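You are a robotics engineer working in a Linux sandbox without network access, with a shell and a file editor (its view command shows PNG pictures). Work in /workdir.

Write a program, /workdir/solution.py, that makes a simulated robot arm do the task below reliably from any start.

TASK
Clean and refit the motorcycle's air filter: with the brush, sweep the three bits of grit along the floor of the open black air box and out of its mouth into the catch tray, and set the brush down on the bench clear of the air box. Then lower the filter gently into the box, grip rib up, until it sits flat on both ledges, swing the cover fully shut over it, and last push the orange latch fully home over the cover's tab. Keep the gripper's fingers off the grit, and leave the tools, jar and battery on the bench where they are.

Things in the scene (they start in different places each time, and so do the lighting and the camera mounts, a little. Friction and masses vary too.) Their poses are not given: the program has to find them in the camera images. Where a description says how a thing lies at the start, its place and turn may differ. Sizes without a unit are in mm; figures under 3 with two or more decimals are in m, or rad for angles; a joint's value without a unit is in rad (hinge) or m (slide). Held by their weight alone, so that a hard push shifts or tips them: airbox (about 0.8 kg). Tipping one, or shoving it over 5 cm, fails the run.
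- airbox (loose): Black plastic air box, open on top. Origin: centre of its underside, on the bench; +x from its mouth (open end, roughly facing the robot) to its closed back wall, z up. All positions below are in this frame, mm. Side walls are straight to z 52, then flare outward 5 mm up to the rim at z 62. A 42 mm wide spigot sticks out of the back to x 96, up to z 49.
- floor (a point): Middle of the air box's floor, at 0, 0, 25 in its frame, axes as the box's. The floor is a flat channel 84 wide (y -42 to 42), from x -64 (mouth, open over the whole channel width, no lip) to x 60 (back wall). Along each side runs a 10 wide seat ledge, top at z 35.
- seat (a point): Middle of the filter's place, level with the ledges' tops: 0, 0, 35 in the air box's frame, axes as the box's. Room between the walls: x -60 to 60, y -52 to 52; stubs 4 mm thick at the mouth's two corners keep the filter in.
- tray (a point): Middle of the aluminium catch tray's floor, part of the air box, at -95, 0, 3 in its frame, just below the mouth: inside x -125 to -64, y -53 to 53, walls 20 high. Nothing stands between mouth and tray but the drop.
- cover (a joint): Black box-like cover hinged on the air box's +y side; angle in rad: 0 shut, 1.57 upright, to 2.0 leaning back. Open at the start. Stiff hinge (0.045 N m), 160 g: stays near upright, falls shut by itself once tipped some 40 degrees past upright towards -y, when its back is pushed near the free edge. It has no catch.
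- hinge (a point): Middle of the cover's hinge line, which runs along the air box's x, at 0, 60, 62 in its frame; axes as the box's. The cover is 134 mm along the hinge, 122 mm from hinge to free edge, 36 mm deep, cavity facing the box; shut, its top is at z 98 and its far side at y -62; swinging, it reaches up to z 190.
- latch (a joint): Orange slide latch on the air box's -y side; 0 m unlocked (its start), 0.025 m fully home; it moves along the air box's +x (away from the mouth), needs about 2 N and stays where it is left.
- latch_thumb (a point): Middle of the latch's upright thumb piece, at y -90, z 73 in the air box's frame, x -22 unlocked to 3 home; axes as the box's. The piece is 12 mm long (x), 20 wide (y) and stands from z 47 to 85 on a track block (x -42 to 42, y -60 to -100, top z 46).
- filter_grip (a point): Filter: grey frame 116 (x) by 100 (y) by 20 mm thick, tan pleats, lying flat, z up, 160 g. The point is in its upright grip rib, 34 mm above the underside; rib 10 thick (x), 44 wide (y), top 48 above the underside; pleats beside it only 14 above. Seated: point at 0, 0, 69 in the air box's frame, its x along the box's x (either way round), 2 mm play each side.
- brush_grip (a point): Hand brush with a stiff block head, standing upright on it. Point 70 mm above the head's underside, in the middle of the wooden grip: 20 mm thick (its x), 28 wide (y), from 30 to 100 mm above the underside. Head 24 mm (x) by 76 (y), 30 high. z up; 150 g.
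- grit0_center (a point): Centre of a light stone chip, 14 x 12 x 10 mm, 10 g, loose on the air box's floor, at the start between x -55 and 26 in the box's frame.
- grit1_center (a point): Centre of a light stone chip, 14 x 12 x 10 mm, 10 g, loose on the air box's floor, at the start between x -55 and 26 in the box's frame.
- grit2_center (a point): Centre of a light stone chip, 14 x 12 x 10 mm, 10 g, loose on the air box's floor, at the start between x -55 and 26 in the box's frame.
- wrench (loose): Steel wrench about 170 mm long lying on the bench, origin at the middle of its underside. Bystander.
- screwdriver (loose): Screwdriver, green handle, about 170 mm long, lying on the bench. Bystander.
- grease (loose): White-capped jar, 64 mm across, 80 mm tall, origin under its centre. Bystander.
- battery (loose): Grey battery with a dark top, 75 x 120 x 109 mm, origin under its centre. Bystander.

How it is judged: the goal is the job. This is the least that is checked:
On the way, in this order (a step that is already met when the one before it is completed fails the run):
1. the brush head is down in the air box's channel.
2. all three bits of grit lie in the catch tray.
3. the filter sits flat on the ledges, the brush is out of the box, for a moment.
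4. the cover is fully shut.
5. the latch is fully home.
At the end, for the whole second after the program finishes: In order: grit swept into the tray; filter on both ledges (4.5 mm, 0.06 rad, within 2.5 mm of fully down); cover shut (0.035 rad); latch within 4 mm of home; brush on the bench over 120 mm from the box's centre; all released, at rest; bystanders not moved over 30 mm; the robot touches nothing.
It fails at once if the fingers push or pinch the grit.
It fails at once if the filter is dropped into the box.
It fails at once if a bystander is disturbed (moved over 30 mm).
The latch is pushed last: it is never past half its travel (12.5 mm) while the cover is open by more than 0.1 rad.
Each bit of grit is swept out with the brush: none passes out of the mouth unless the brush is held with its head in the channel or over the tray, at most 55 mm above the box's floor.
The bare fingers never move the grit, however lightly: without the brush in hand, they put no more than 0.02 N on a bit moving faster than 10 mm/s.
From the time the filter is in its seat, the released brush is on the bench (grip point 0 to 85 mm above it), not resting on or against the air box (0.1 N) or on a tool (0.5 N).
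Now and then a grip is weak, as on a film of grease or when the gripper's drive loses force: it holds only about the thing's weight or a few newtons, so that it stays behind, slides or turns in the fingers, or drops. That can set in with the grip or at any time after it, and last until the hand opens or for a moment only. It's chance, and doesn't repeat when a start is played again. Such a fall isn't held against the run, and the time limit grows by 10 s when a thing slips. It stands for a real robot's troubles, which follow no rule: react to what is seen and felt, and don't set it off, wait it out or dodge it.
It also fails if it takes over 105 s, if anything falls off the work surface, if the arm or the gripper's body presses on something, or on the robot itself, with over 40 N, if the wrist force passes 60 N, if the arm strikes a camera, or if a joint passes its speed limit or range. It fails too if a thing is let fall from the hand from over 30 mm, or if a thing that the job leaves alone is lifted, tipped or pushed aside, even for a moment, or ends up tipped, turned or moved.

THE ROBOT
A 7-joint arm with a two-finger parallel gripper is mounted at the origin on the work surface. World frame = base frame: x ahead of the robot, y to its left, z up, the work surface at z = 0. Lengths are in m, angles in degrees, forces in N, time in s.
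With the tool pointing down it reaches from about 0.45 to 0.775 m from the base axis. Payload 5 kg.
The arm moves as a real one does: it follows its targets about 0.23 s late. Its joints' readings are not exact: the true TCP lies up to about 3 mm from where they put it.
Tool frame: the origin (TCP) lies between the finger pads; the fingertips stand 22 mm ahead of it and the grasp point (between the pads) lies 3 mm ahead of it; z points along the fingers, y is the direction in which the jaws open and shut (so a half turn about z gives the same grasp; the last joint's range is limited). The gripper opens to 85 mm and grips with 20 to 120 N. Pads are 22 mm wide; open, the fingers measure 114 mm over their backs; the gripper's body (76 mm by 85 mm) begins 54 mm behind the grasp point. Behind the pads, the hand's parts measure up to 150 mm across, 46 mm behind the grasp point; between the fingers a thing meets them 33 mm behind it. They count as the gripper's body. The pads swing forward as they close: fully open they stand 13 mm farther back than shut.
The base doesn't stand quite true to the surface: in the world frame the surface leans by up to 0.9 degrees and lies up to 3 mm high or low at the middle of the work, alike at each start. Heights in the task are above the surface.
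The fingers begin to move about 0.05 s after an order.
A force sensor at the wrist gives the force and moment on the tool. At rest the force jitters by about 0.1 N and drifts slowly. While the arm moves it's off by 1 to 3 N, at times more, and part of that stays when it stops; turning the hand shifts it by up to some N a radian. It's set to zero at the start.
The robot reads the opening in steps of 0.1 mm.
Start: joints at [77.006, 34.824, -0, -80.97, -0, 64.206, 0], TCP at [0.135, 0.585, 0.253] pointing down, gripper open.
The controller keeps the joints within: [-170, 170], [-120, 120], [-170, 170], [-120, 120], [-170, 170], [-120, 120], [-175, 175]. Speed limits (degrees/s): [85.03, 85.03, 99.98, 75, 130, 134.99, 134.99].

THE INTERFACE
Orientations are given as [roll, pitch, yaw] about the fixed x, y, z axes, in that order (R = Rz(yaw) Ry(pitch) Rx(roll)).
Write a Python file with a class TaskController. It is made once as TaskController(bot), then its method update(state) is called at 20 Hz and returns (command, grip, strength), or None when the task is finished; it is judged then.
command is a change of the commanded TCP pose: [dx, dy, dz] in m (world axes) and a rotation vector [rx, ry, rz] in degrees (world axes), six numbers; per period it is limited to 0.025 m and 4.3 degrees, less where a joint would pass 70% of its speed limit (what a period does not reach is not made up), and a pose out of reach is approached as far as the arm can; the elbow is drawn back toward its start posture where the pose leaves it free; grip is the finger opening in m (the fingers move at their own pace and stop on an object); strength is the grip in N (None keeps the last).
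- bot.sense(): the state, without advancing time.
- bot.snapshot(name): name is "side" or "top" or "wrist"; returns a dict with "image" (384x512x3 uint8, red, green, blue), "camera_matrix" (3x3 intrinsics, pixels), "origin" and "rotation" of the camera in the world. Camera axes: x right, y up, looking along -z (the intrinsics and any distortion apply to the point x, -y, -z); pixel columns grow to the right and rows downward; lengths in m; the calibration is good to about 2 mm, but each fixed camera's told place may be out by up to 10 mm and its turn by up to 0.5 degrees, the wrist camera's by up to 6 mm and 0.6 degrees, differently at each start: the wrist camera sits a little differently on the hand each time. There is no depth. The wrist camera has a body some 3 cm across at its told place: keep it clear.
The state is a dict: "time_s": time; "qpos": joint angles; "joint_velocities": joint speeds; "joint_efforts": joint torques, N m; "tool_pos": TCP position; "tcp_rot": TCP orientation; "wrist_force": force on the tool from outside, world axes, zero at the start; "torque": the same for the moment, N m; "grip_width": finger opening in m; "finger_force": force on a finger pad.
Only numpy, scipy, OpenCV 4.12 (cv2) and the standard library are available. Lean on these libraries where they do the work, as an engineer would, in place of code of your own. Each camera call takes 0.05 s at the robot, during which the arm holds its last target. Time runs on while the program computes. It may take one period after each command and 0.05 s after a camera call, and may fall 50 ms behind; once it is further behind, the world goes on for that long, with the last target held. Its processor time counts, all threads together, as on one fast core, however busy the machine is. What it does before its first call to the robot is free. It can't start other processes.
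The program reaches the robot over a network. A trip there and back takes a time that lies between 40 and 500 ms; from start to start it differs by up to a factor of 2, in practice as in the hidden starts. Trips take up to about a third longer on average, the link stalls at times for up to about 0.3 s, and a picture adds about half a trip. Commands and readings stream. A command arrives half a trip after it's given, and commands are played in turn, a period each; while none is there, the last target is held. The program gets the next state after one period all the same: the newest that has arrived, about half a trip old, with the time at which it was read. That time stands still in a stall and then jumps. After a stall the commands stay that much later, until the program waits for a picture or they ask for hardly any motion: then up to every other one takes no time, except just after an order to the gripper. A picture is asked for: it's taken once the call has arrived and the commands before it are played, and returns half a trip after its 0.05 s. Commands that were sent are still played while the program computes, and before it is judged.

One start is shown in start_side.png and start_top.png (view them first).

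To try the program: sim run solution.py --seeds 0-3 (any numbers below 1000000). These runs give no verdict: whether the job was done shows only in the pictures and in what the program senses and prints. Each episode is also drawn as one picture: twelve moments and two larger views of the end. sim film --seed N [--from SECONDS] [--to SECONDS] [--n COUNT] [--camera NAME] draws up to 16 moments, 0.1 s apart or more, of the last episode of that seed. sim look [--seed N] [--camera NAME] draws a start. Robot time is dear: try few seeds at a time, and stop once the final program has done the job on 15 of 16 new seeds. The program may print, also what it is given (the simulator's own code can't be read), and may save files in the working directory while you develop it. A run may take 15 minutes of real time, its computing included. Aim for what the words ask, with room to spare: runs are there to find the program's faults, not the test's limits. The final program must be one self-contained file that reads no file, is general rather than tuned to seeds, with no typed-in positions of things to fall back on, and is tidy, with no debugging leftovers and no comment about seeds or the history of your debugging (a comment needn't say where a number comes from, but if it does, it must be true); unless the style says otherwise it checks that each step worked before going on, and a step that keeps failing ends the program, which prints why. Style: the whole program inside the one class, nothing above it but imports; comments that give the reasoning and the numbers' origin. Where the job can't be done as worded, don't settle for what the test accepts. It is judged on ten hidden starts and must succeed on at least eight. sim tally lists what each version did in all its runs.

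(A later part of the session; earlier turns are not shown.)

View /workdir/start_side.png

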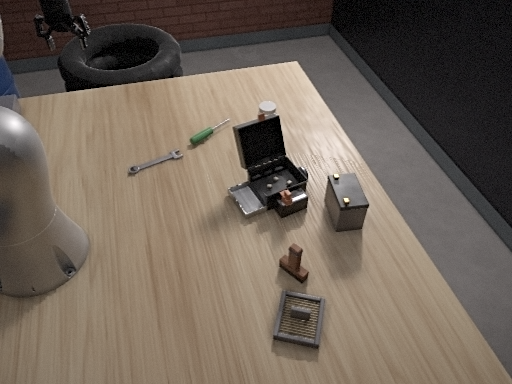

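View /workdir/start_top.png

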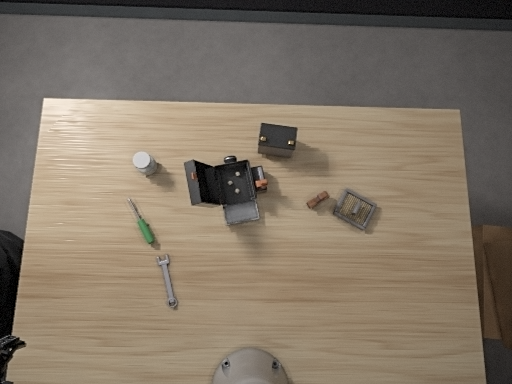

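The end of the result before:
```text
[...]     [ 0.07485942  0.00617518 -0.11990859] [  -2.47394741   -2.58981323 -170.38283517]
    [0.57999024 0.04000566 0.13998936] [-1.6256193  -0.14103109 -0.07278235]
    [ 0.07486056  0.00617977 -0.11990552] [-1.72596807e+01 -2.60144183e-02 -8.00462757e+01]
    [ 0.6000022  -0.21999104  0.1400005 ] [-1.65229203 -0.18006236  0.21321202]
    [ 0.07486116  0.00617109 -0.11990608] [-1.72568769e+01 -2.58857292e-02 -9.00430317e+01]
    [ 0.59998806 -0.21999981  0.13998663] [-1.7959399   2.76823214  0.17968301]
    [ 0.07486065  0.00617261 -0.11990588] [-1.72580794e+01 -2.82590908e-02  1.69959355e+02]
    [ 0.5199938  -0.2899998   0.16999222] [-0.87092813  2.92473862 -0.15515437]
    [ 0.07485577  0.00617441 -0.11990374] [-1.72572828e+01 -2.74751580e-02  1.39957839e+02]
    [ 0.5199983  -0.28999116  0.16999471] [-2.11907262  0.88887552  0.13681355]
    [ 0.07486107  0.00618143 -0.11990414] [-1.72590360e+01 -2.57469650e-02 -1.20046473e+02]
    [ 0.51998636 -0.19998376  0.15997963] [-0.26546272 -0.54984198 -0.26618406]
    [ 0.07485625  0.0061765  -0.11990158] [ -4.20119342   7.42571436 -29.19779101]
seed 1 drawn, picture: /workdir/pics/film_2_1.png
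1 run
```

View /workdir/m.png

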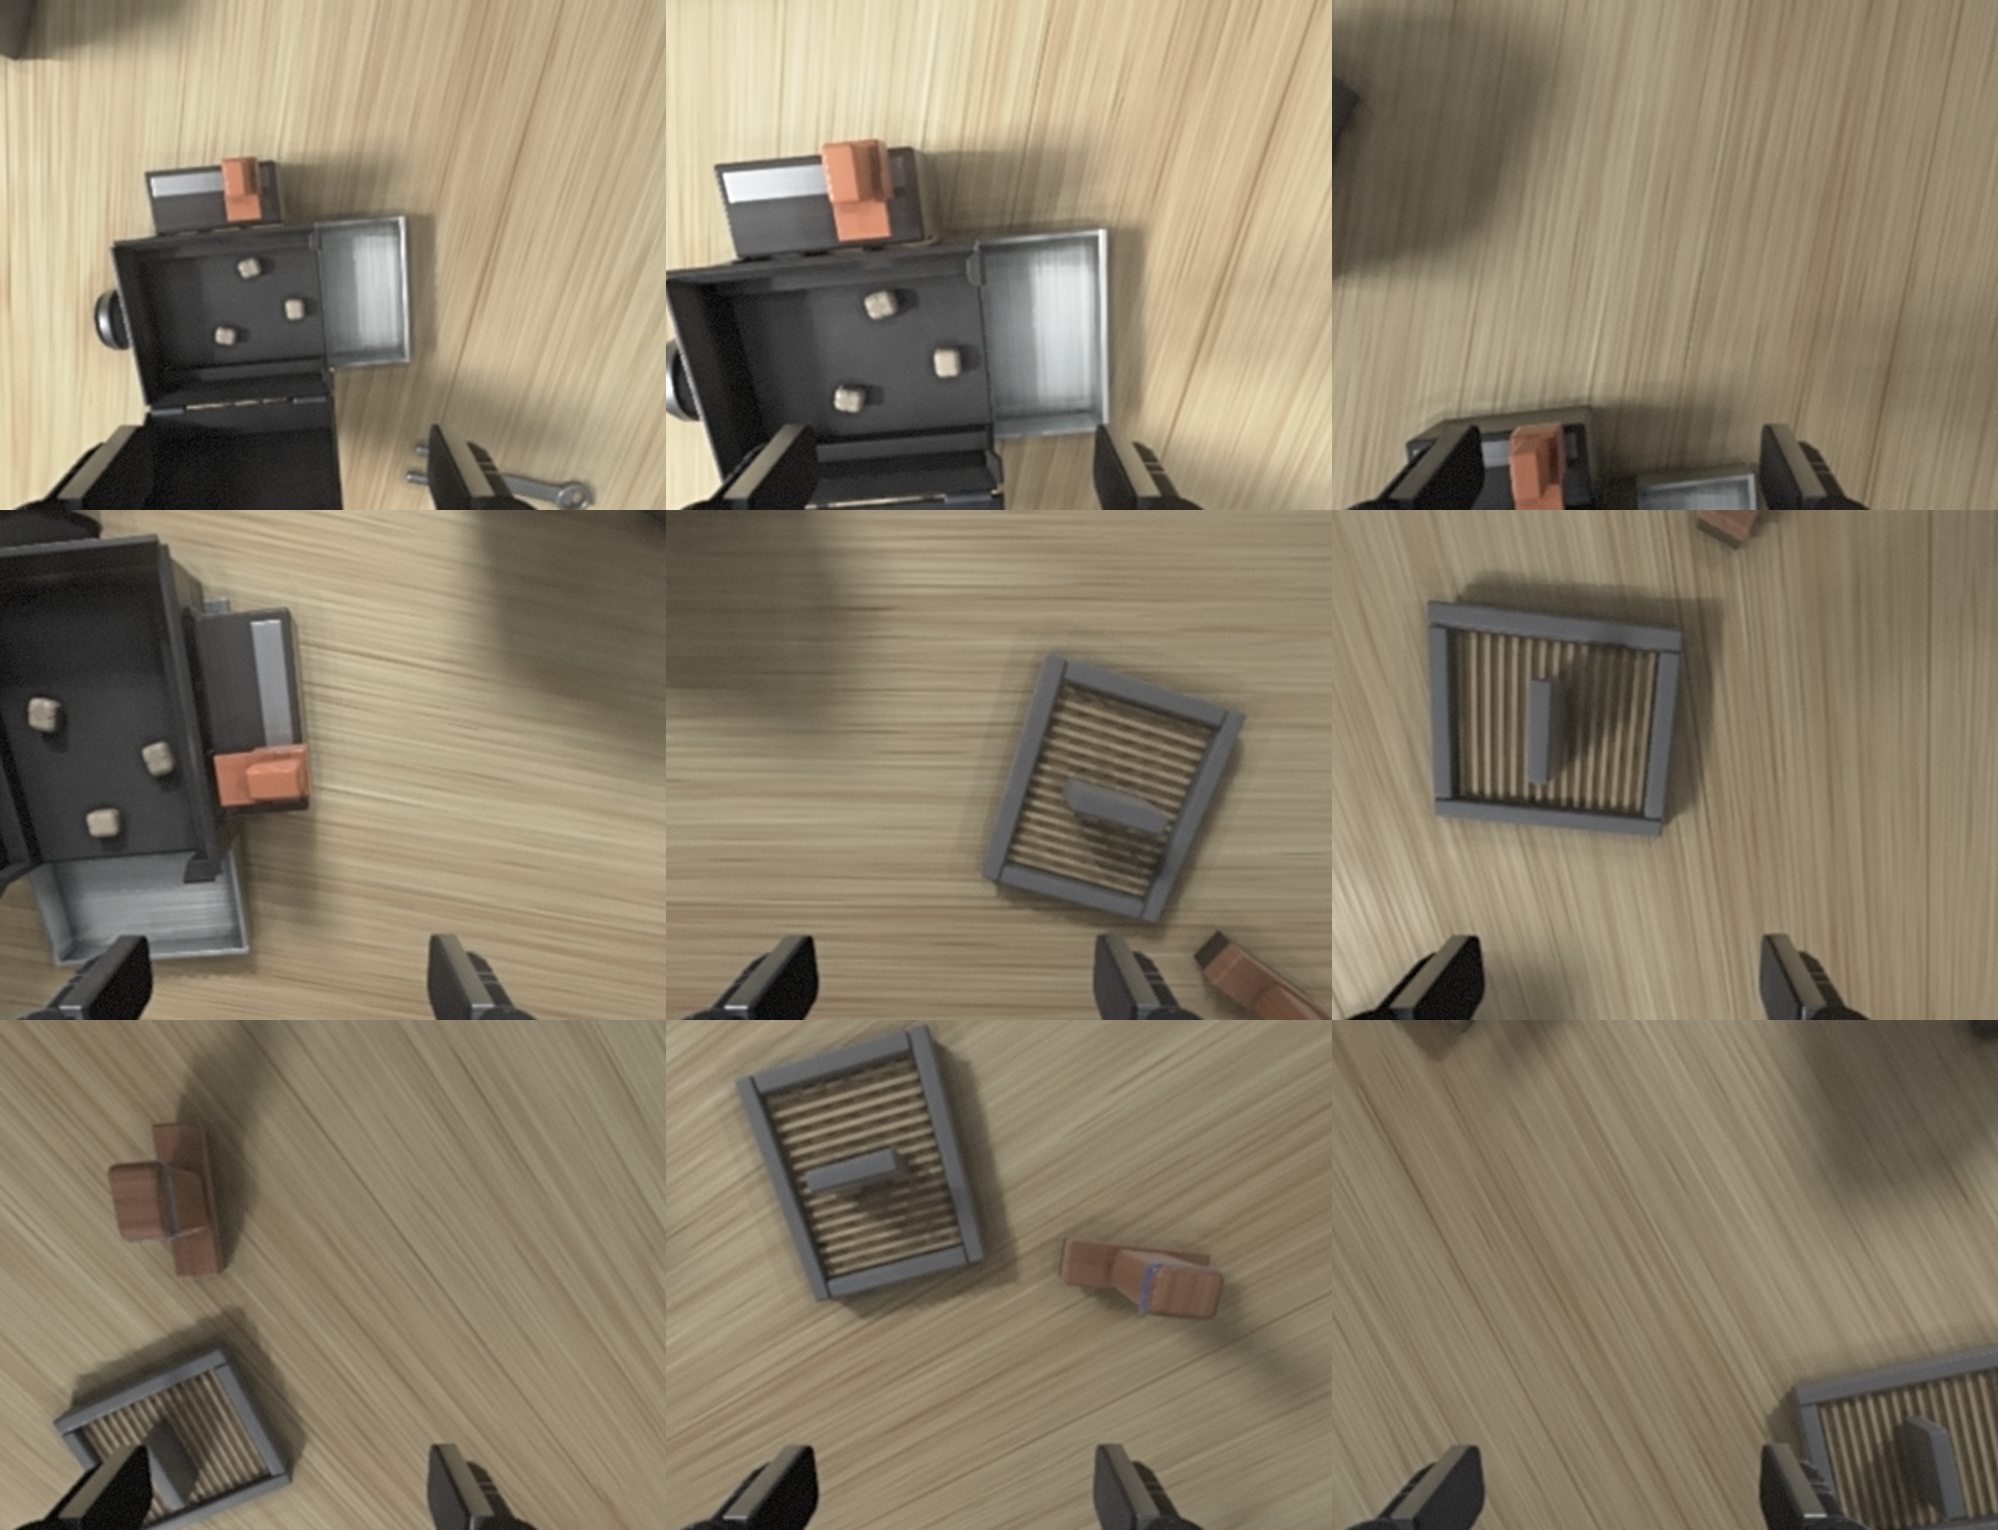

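```bash
cd /workdir; cat > col.py <<'E'
import cv2,numpy as np,pickle
o=pickle.load(open('d/probe2.pkl','rb'))
ims=[o[i][1]['image'] for i in (0,1,5,6,10,12)]+[cv2.imread(f'pics/look_{i}.png')[...,::-1] for i in (2,5,6)]
rows=[]
for im in ims:
    f=np.log(cv2.GaussianBlur(im.astype(np.float32),(0,0),.7)+8)
    a=f[...,0]-f[...,1]; b=f[...,1]-f[...,2]; l=f.mean(2)
    m=(a+b>.2)&(l>4); print([np.round(np.percentile(x[m],[5,50,95]),3) for x in (a,b,l)])
    g=lambda x,lo,hi:cv2.applyColorMap(np.clip((x-lo)/(hi-lo)*255,0,255).astype(np.uint8),cv2.COLORMAP_TURBO)
    rows.append(np.hstack([g(a,-.1,.5),g(a+b,-.2,.8)]))
cv2.imwrite('m.png',np.vstack([np.hstack(rows[i:i+2]) for i in (1,3,5,7)]))
E
python3 col.py
```

View /workdir/m.png

```text
[array([0.074, 0.095, 0.127]), array([0.185, 0.212, 0.243]), array([4.578, 4.908, 5.079])]
[array([0.081, 0.102, 0.339]), array([0.111, 0.184, 0.211]), array([4.175, 5.073, 5.237])]
[array([0.05 , 0.079, 0.11 ]), array([0.162, 0.185, 0.207]), array([4.727, 5.192, 5.372])]
[array([0.046, 0.084, 0.119]), array([0.158, 0.19 , 0.215]), array([4.711, 5.251, 5.39 ])]
[array([0.067, 0.086, 0.111]), array([0.152, 0.187, 0.21 ]), array([4.402, 4.915, 5.098])]
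[array([0.066, 0.088, 0.116]), array([0.158, 0.189, 0.212]), array([4.46 , 4.887, 5.033])]
[array([0.099, 0.122, 0.151]), array([0.158, 0.197, 0.226]), array([4.583, 4.869, 5.105])]
[array([0.108, 0.135, 0.163]), array([0.134, 0.182, 0.208]), array([4.632, 4.91 , 5.133])]
[array([0.105, 0.139, 0.169]), array([0.141, 0.188, 0.219]), array([4.531, 4.861, 5.148])]
```

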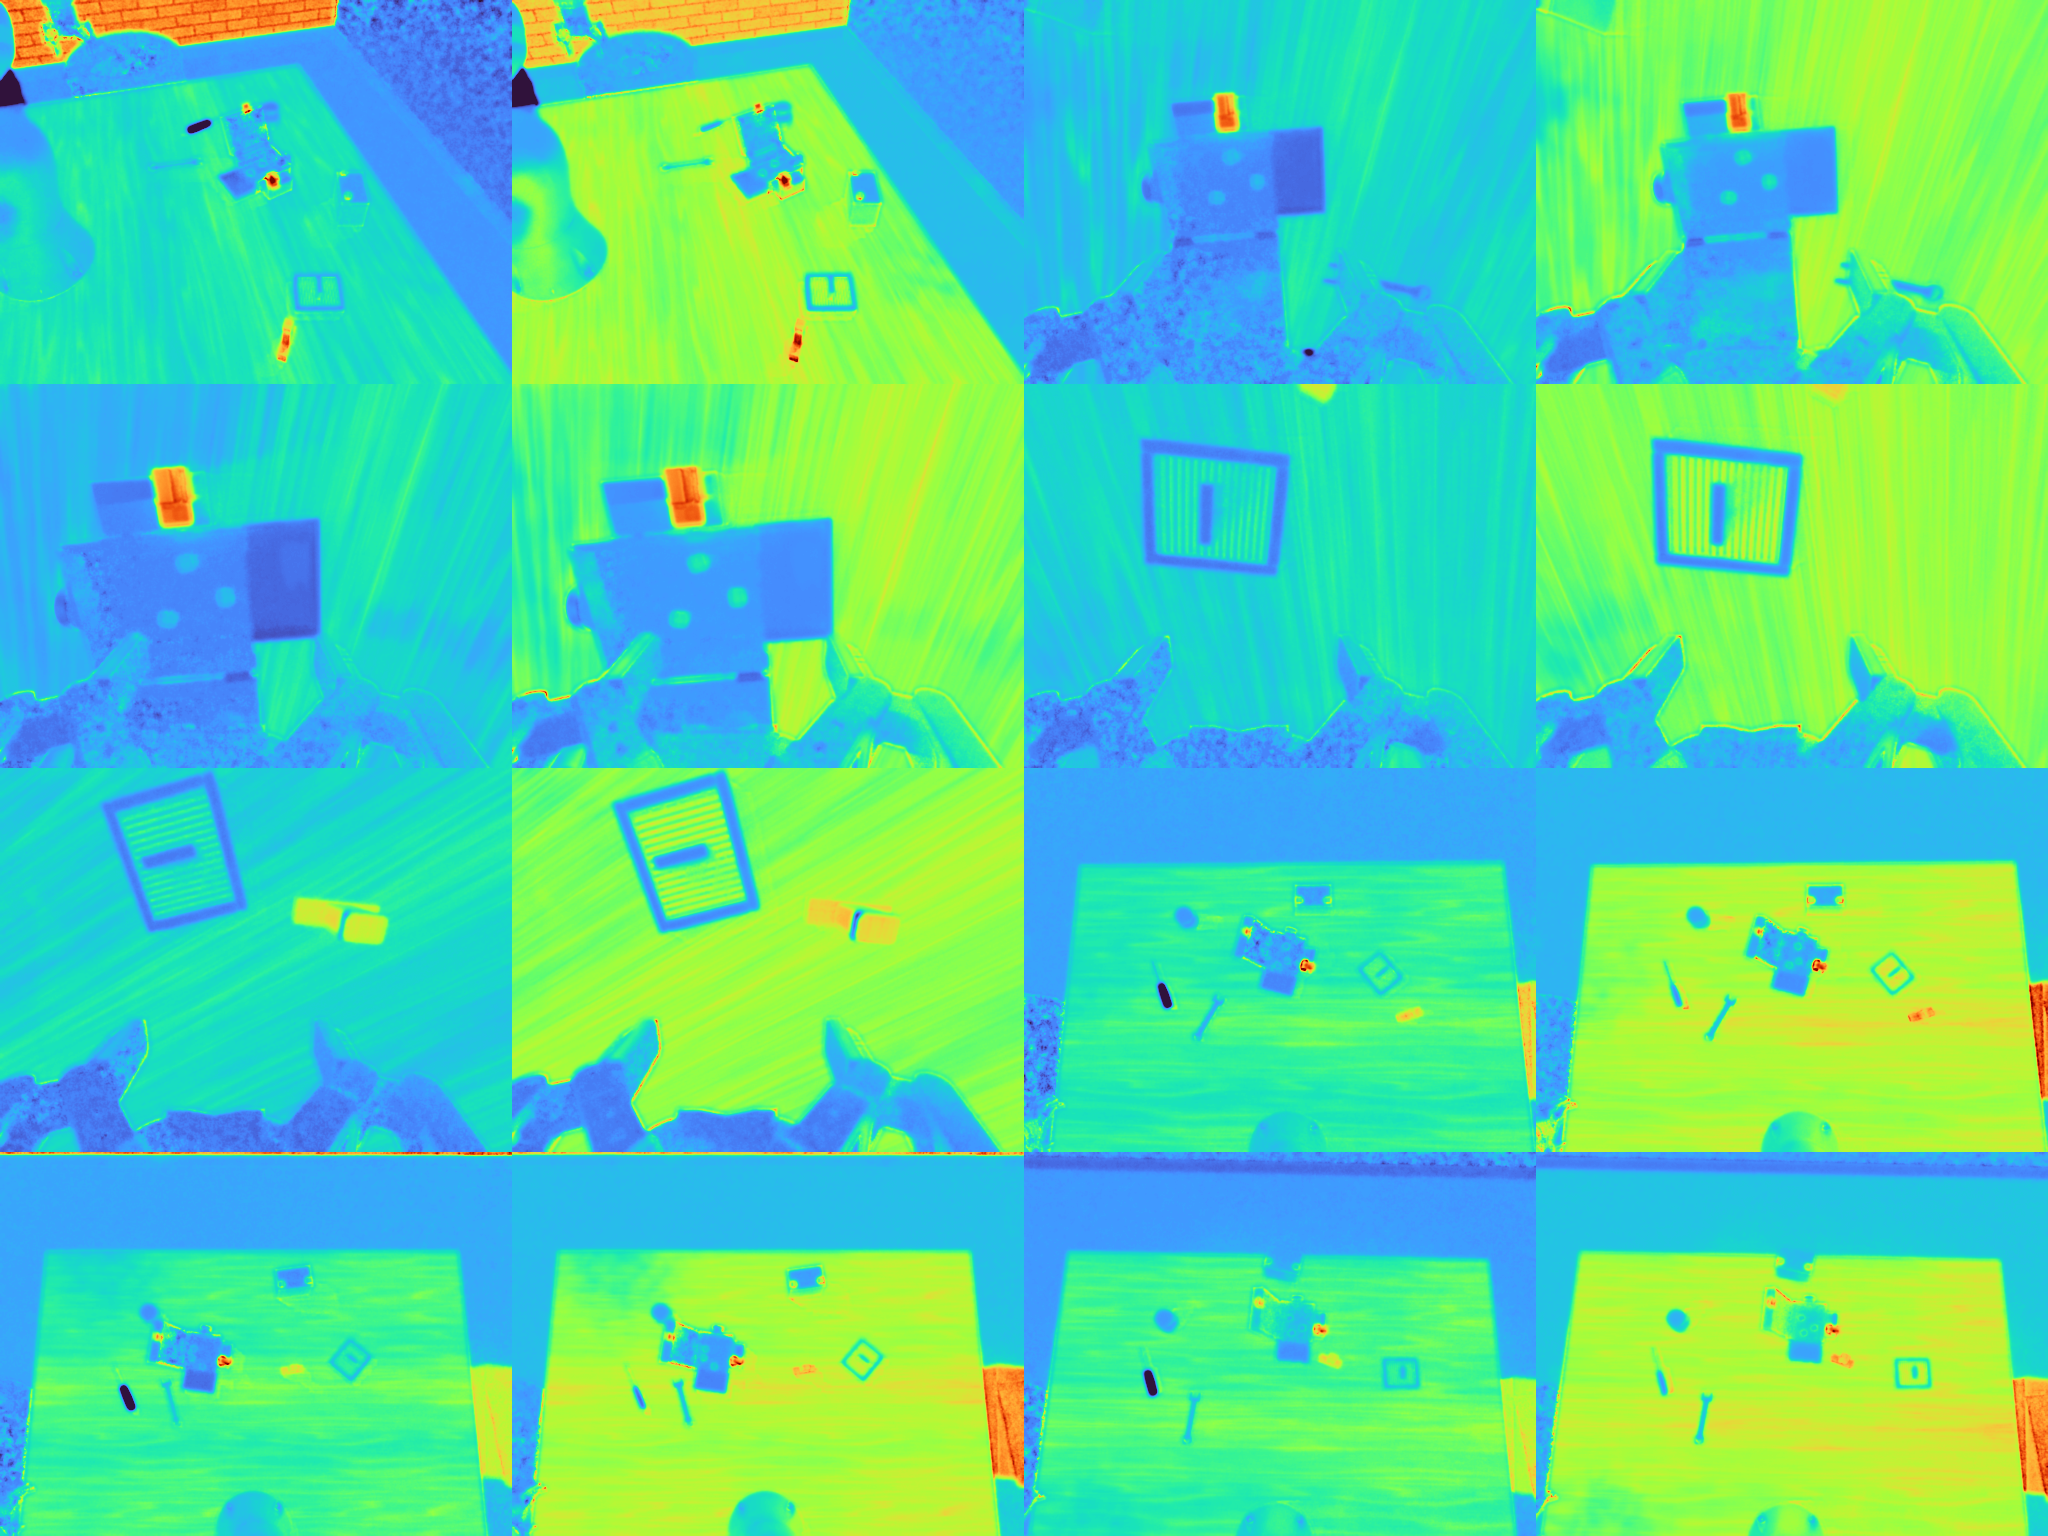

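```bash
cd /workdir; cat > vis.py <<'E'
from types import SimpleNamespace

import cv2
import numpy as np
from scipy.optimize import least_squares
from scipy.spatial.transform import Rotation


class TaskController:
    # Looks: log brightness, log red/green and log green/blue, each less the bench's,
    # read off camera pictures. Colour ratios hardly change in a shadow, brightness
    # does, so it gets a quarter of the weight. HIDDEN marks what is not to be compared.
    BENCH, HIDDEN, BLACK, METAL, ORANGE, GREY, PLEATS, WOOD, BRISTLE = range(9)
    WEIGHTS = np.float32([0.25, 1, 1])
    LOOKS = WEIGHTS * np.float32([
        (0, 0, 0), (0, 0, 0), (-1.1, -0.08, -0.17), (-0.1, -0.11, -0.18), (-0.2, 0.36, 0.08),
        (-0.4, -0.09, -0.19), (-0.5, 0.04, 0.02), (-0.4, 0.2, 0), (-0.9, 0.02, -0.04)])

    # Blocks: x0, x1, y0, y1, z0, z1, look.
    BOX = [(-127, -64, -55, 55, 0, 20, METAL),
           (64, 98, -23, 23, 0, 50, HIDDEN),
           (-64, 64, -56, 56, 0, 25, BLACK),
           (-42, 42, -100, -60, 0, 46, BLACK),
           (-40, 40, -96, -84, 46, 46.5, METAL),
           (-64, 64, -56, -52, 25, 52, BLACK),
           (-64, 64, 52, 56, 25, 52, BLACK),
           (60, 64, -56, 56, 25, 52, BLACK),
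           (-64, 64, -60, -56, 59, 62, BLACK),
           (-64, 64, 56, 60, 59, 62, BLACK),
           (64, 68, -56, 56, 59, 62, BLACK),
           (-70, -58, -60, -40, 25, 63, HIDDEN),
           (-70, -58, 40, 60, 25, 63, HIDDEN),
           (-32,-12,-100,-66,47,73,ORANGE),
           (-28, -16, -100, -80, 47, 85, ORANGE),
           (-70, 70, 58, 146, 45, 200, HIDDEN)]
    FILTER = [(-50, 50, -42, 42, 13, 14, PLEATS),
              (-58, 58, -50, -42, 19, 20, GREY), (-58, 58, 42, 50, 19, 20, GREY),
              (-58, -50, -42, 42, 19, 20, GREY), (50, 58, -42, 42, 19, 20, GREY),
              (-5, 5, -22, 22, 47, 48, GREY)]
    BRUSH = [(-12, 12, -38, 38, 0, 14, BRISTLE), (-12, 12, -38, 38, 14, 30, WOOD),
             (-10, 10, -14, 14, 30, 100, WOOD)]
    CORNERS = np.array([(i, 2 + j, 4 + k) for i in (0, 1) for j in (0, 1) for k in (0, 1)])
    EDGES = np.array([(a, a + bit) for a in range(8) for bit in (1, 2, 4) if not a & bit])

    @staticmethod
    def pose(xyz=(0, 0, 0), rpy=(0, 0, 0)):
        T = np.eye(4)
        T[:3, :3] = Rotation.from_euler("xyz", rpy, degrees=True).as_matrix()
        T[:3, 3] = xyz
        return T

    @staticmethod
    def nudge(step):
        T = np.eye(4)
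        T[:3, :3] = cv2.Rodrigues(np.radians(step[3:6]))[0]
        T[:3, 3] = step[:3]
        return T

    @staticmethod
    def apply(T, points):
        return np.asarray(points, float) @ T[:3, :3].T + T[:3, 3]

    @staticmethod
    def yaw(T):
        return np.degrees(np.arctan2(T[1, 0], T[0, 0]))

    def make_view(self, shot):
        rgb = shot["image"].astype(np.float32) + 8
        mix = np.float32([(0.3, 0.6, 0.1), (1, -1, 0), (0, 1, -1)]) * self.WEIGHTS[:, None]
        some = rgb[::6, ::6].reshape(-1, 3)
        some = some[(some[:, 0] > 1.2 * some[:, 2]) & (some[:, 1] > 60)]
        bench = np.median(some / some[:, 1:2], axis=0) * np.median(some[:, 1])
        rgb /= bench
        return SimpleNamespace(
            K=np.array(shot["camera_matrix"]), mount=np.eye(4), hand=None, 
            told=self.pose(1000 * np.array(shot["origin"]), shot["rotation"]) @ self.pose(rpy=(180, 0, 0)),
            linear=cv2.transform(rgb, mix),
            looks=cv2.transform(np.log(cv2.GaussianBlur(rgb, (3, 3), 0.7)), mix))

    def project(self, view, points):
        cam = view.told @ view.mount
        p = (points - cam[:3, 3]) @ cam[:3, :3]
        return p[..., :2] / np.maximum(p[..., 2:], 5) * view.K.diagonal()[:2] + view.K[:2, 2]

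    def unproject(self, view, pixel, z, frame=np.eye(4)):
        cam = np.linalg.inv(frame) @ view.told @ view.mount
        ray = cam[:3, :3] @ np.linalg.solve(view.K, (*pixel, 1))
        return cam[:3, 3] + ray * (z - cam[2, 3]) / ray[2]

    def corners(self, blocks):
        return np.array(blocks, float)[:, self.CORNERS]

    @staticmethod
    def paint(canvas, pixels, labels):
        for corners, label in zip(np.round(pixels * 16).astype(np.int32), labels):
            cv2.fillConvexPoly(canvas, cv2.convexHull(corners), int(label), shift=4)
        return canvas

    def match(self, view, blocks, guesses, reach):
        best = (-1, guesses[0])
        corners = self.corners(blocks)
        for T in guesses:
            world = self.apply(T, corners)
            pixels = self.project(view, world)
            low = np.maximum(pixels.min((0, 1)).astype(int) - 4, 0)
            high = np.minimum(pixels.max((0, 1)).astype(int) + 5, (512, 384))
            if min(high - low) < 10:
                continue
            labels = self.paint(np.zeros((high - low)[::-1], np.uint8), pixels - low, [b[6] for b in blocks])
            start, stop = np.maximum(low - reach, 0), high + reach
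            scores = cv2.matchTemplate(view.looks[start[1]:stop[1], start[0]:stop[0]],
                                       cv2.blur(self.LOOKS[labels], (3, 3)), cv2.TM_CCOEFF_NORMED)
            _, score, _, at = cv2.minMaxLoc(scores)
            if score > best[0]:
                middle = world.mean((0, 1))
                moved = self.unproject(view, self.project(view, middle) + start + at - low, middle[2])
                best = (score, self.pose(moved - middle) @ T)
        return best

    def turned(self, T, angles):
        return [self.pose(T[:3, 3], (0, 0, a)) @ self.pose(-T[:3, 3]) @ T for a in angles]

    def find_edges(self, view, blocks, T, reach):
        corners = self.corners(blocks)
        pixels = self.project(view, self.apply(T, corners))
        look = np.array([self.BENCH, self.HIDDEN] + [b[6] for b in blocks])
        labels = self.paint(np.zeros((384, 512), np.uint8), pixels, range(2, len(look)))
        if view.hand is not None:
            labels[view.hand] = 1
        points, normals, owners, tags = [], [], [], []
        for i in np.flatnonzero(look[2:] != self.HIDDEN):
            for a, b in self.EDGES:
                along = pixels[i, b] - pixels[i, a]
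                length = np.hypot(*along)
                n = min(int(length / 4), 40)
                if n > 1 and (a & 1 or blocks[i][6]==self.WOOD):
                    points.append(np.linspace(corners[i, a], corners[i, b], n + 1)[1:-1])
                    normals += [(along[1] / length, -along[0] / length)] * (n - 1)
                    owners += [i + 2] * (n - 1)
                    tags += [(i,a,b)]*(n-1)
        points, normals, owners = np.vstack(points), np.array(normals), np.array(owners)
        at = self.project(view, self.apply(T, points))

        def across(image, steps, slide=0, how=cv2.INTER_LINEAR):
            grid = (at + slide * normals[:, ::-1] * (1, -1))[:, None] + steps[:, None] * normals[:, None]
            return cv2.remap(image, grid.astype(np.float32), None, how, borderValue=1)

        near = across(labels, np.array([-4, -2, 2, 4]), how=cv2.INTER_NEAREST)
        sides = look[near]
        usable = ((near[:, 1:3] == owners[:, None]).any(1) & (near[:, 1:3].max(1) == owners)
                  & (sides[:, 1] != sides[:, 2]) & (sides != self.HIDDEN).all(1))
        change = self.LOOKS[sides[:, 2]] - self.LOOKS[sides[:, 1]]
        change /= np.linalg.norm(change, axis=1, keepdims=True) + 1e-9
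        steps = np.arange(-reach - 1.5, reach + 1.6, 0.5)
        profile = sum(across(view.linear, steps, slide) for slide in (-1.3, 0, 1.3))
        level = profile[..., 0].mean(1, keepdims=True) / self.WEIGHTS[0]
        signal = np.einsum("nsc,nc->ns", profile, change) / level
        slope = signal[:, 4:] - signal[:, :-4]
        peak = 1 + slope[:, 1:-1].argmax(1)
        before, top, after = (slope[np.arange(len(peak)), peak + k] for k in (-1, 0, 1))
        found = usable & (top > 0.04) & (top >= before) & (top >= after)
        offset = steps[peak + 2] + 0.25 * (after - before) / np.maximum(2 * top - before - after, 1e-6)
        lines = (at * normals).sum(1) + offset
        return SimpleNamespace(view=view, points=points[found], normals=normals[found],
                               lines=lines[found], sought=usable.sum(), tags=np.array(tags)[found])

    def misfit(self, edges, T):
        return (self.project(edges.view, self.apply(T, edges.points)) * edges.normals).sum(1) - edges.lines
E
cat > t1.py <<'E'
from vis import *
import pickle,time
np.set_printoptions(precision=2,suppress=True,linewidth=150)
c=TaskController()
o=pickle.load(open('d/probe2.pkl','rb'))+pickle.load(open('d/probe.pkl','rb'))[3:]
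V=[c.make_view(k) for n,k,s in o]
hm=np.zeros((384,512),bool); hm[245:]=1
for v in V[2:]: v.hand=hm
solid=lambda B:[b if b[6]!=c.HIDDEN else b[:6]+(c.BLACK,) for b in B if b[5]<190]
t=time.time()
P={}
for n,B in (('box',solid(c.BOX)),('filter',c.FILTER),('brush',c.BRUSH)):
    s,T=c.match(V[0],B,c.turned(c.pose((600,-100,0)),range(-90,90,15)),200); print(n,s,T[:3,3],c.yaw(T),time.time()-t)
    s,T=c.match(V[0],B,c.turned(T,range(-90,90,5)),10); print(n,s,T[:3,3],c.yaw(T),time.time()-t)
    P[n]=T
use={'box':[3,4,5,6,8,15,18],'filter':[9,10,12,17],'brush':[11,12,17]}
M={'box':c.BOX,'filter':c.FILTER,'brush':c.BRUSH}
E=[];TT={}
for n in use:
  for i in use[n]:
    s,T=c.match(V[i],solid(M[n]),c.turned(P[n],range(-12,13,3)),30)
    for reach in (4,3,2):
        e=c.find_edges(V[i],M[n],T,reach)
        r=least_squares(lambda x:np.r_[c.misfit(e,T@c.nudge(x)),x/[50,50,5,.5,.5,50]],np.zeros(6),loss='soft_l1',f_scale=.5); T=T@c.nudge(r.x)
    print(n,i,round(s,2),T[:3,3],Rotation.from_matrix(T[:3,:3]).as_euler('xyz',degrees=True),len(e.lines),e.sought,np.median(abs(c.misfit(e,T))))
    E.append((n,i,e)); TT[n]=T
names=list(use)
def res(x):
    m=c.nudge(x[:6])
    for v in V[2:]: v.mount=m; v.K[0,0]=v.K[1,1]=279.1139*(1+x[-1]/100)
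    return np.concatenate([c.misfit(e,TT[n]@c.nudge(x[6+6*names.index(n):])) for n,i,e in E]+[x[:6]/[3,3,3,.3,.3,.3]])
x=np.zeros(25)
for it in range(3):
    x=least_squares(res,x,loss='soft_l1',f_scale=.5).x; res(x)
    F={n:TT[n]@c.nudge(x[6+6*j:]) for j,n in enumerate(names)}
    E=[(n,i,c.find_edges(V[i],M[n],F[n],3)) for n,i,e in E]
print(x[:6],x[-1])
for n in F: print(n,F[n][:3,3],F[n][:3,2]*57.3,c.yaw(F[n]))
ims=[]
for n,i,e in E:
    im=o[i][1]['image'][...,::-1]; p=c.project(V[i],c.apply(F[n],e.points)); m=c.misfit(e,F[n])
    ce=(p.min(0)+p.max(0))/2; S=620/(np.ptp(p,axis=0).max()+25)
    A=np.array([[S,0,320-S*ce[0]],[0,S,320-S*ce[1]]]); im=cv2.warpAffine(im,A,(640,640),flags=cv2.INTER_CUBIC)
    for a,b in zip(p,p-m[:,None]*e.normals):
        cv2.circle(im,tuple(np.round((a-ce)*S+320).astype(int)),2,(0,255,0),-1); cv2.circle(im,tuple(np.round((b-ce)*S+320).astype(int)),2,(0,0,255),-1)
    ims.append(im)
ims=[ims[k] for k in (0,1,2,3,4,7,8,11,12)]
cv2.imwrite('m.png',np.vstack([np.hstack(ims[i:i+3]) for i in (0,3,6)]))
# per-edge horizontal offset in mm
from collections import defaultdict
D=defaultdict(list)
for n,i,e in E:
    m=c.misfit(e,F[n])
    for tg in set(map(tuple,e.tags)):
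        k=(e.tags==tg).all(1)
        bit=tg[2]-tg[1]
        if k.sum()<3 or bit==1: continue
        ax=0 if bit==2 else 1
        d=np.eye(3)[ax]; J=((c.project(V[i],c.apply(F[n],e.points+d))-c.project(V[i],c.apply(F[n],e.points)))*e.normals).sum(1)
        D[(n,int(tg[0]),'xy'[ax],float(e.points[k][0,ax]),float(e.points[k][0,2]))].append(np.median(-m[k]/J[k]))
for k in sorted(D): print(k,np.array(D[k]))
pickle.dump((x,F),open('d/cal.pkl','wb'))
E
python3 t1.py
```

View /workdir/m.png

```text
box 0.6954635977745056 [611.33 159.12  -0.  ] 15.000000000000002 0.3326730728149414
box 0.6938242316246033 [614.67 159.24  -0.  ] 10.0 0.40304064750671387
filter 0.7719066739082336 [ 620.69 -275.17    0.  ] -15.000000000000002 0.6791479587554932
filter 0.7908914685249329 [ 620.69 -275.17    0.  ] -15.000000000000002 0.72784423828125
brush 0.7672356367111206 [ 505.23 -376.61   -0.  ] -29.999999999999996 0.9695725440979004
brush 0.8041905760765076 [ 505.17 -373.29    0.  ] -45.0 1.0062875747680664
box 3 0.69 [616.31 143.55   0.97] [-1.35  0.54 14.83] 118 131 0.2506885179217022
box 4 0.65 [618.09 154.09   1.69] [-0.29  0.46 15.06] 119 123 0.27522589972295464
box 5 0.78 [626.47 153.63   1.47] [ 0.15  0.63 15.14] 117 130 0.33726879053961056
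box 6 0.72 [626.95 153.24   3.11] [-0.13 -0.65 14.72] 143 157 0.3735045364572187
box 8 0.74 [618.3  153.2    1.42] [-0.1   0.32 15.16] 102 126 0.16904206390098864
box 15 0.67 [625.28 143.41   7.31] [-0.17  0.35 15.63] 39 39 0.1793930372529644
box 18 0.7 [616.17 143.32   1.33] [-1.34  0.3  14.83] 97 107 0.2322677367665733
filter 9 0.78 [ 623.81 -284.3     3.6 ] [ -1.53   0.27 -16.07] 200 252 0.8168087885902366
filter 10 0.72 [ 635.3  -286.19    2.32] [ -0.64  -0.04 -16.02] 265 273 0.7493998866671632
filter 12 0.73 [ 628.83 -282.51    1.57] [ -0.47  -0.26 -15.94] 244 244 0.6552770817866076
filter 17 0.78 [ 623.03 -294.06    2.01] [ -0.14   0.22 -15.8 ] 142 142 0.5879521061879629
brush 11 0.65 [ 523.62 -391.82    0.29] [ -0.2   -1.95 -35.65] 64 64 0.262331851252263
brush 12 0.62 [ 511.71 -383.9    -2.23] [ -0.05  -0.1  -35.61] 49 65 0.2118374062419548
brush 17 0.68 [ 507.01 -396.89    0.  ] [  0.   0. -36.] 0 0 nan
[ 4.08 -3.61 -0.44  0.16  0.34 -0.47] 0.09083395795301423
box [621.96 148.53   0.22] [ 0.27  0.52 57.3 ] 15.554994326338171
filter [ 629.   -289.21    2.61] [ 0.65  1.61 57.27] -15.45646831422535
brush [ 515.61 -390.36    1.56] [-0.43  0.95 57.29] -35.04725742502279
numpy/_core/fromnumeric.py:3860: RuntimeWarning: Mean of empty slice.
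  return _methods._mean(a, axis=axis, dtype=dtype,
numpy/_core/_methods.py:144: RuntimeWarning: invalid value encountered in scalar divide
  ret = ret.dtype.type(ret / rcount)
Traceback (most recent call last):
  File "/workdir/t1.py", line 42, in <module>
    ce=(p.min(0)+p.max(0))/2; S=620/(np.ptp(p,axis=0).max()+25)
        ~~~~~^^^
ValueError: zero-size array to reduction operation minimum which has no identity
```

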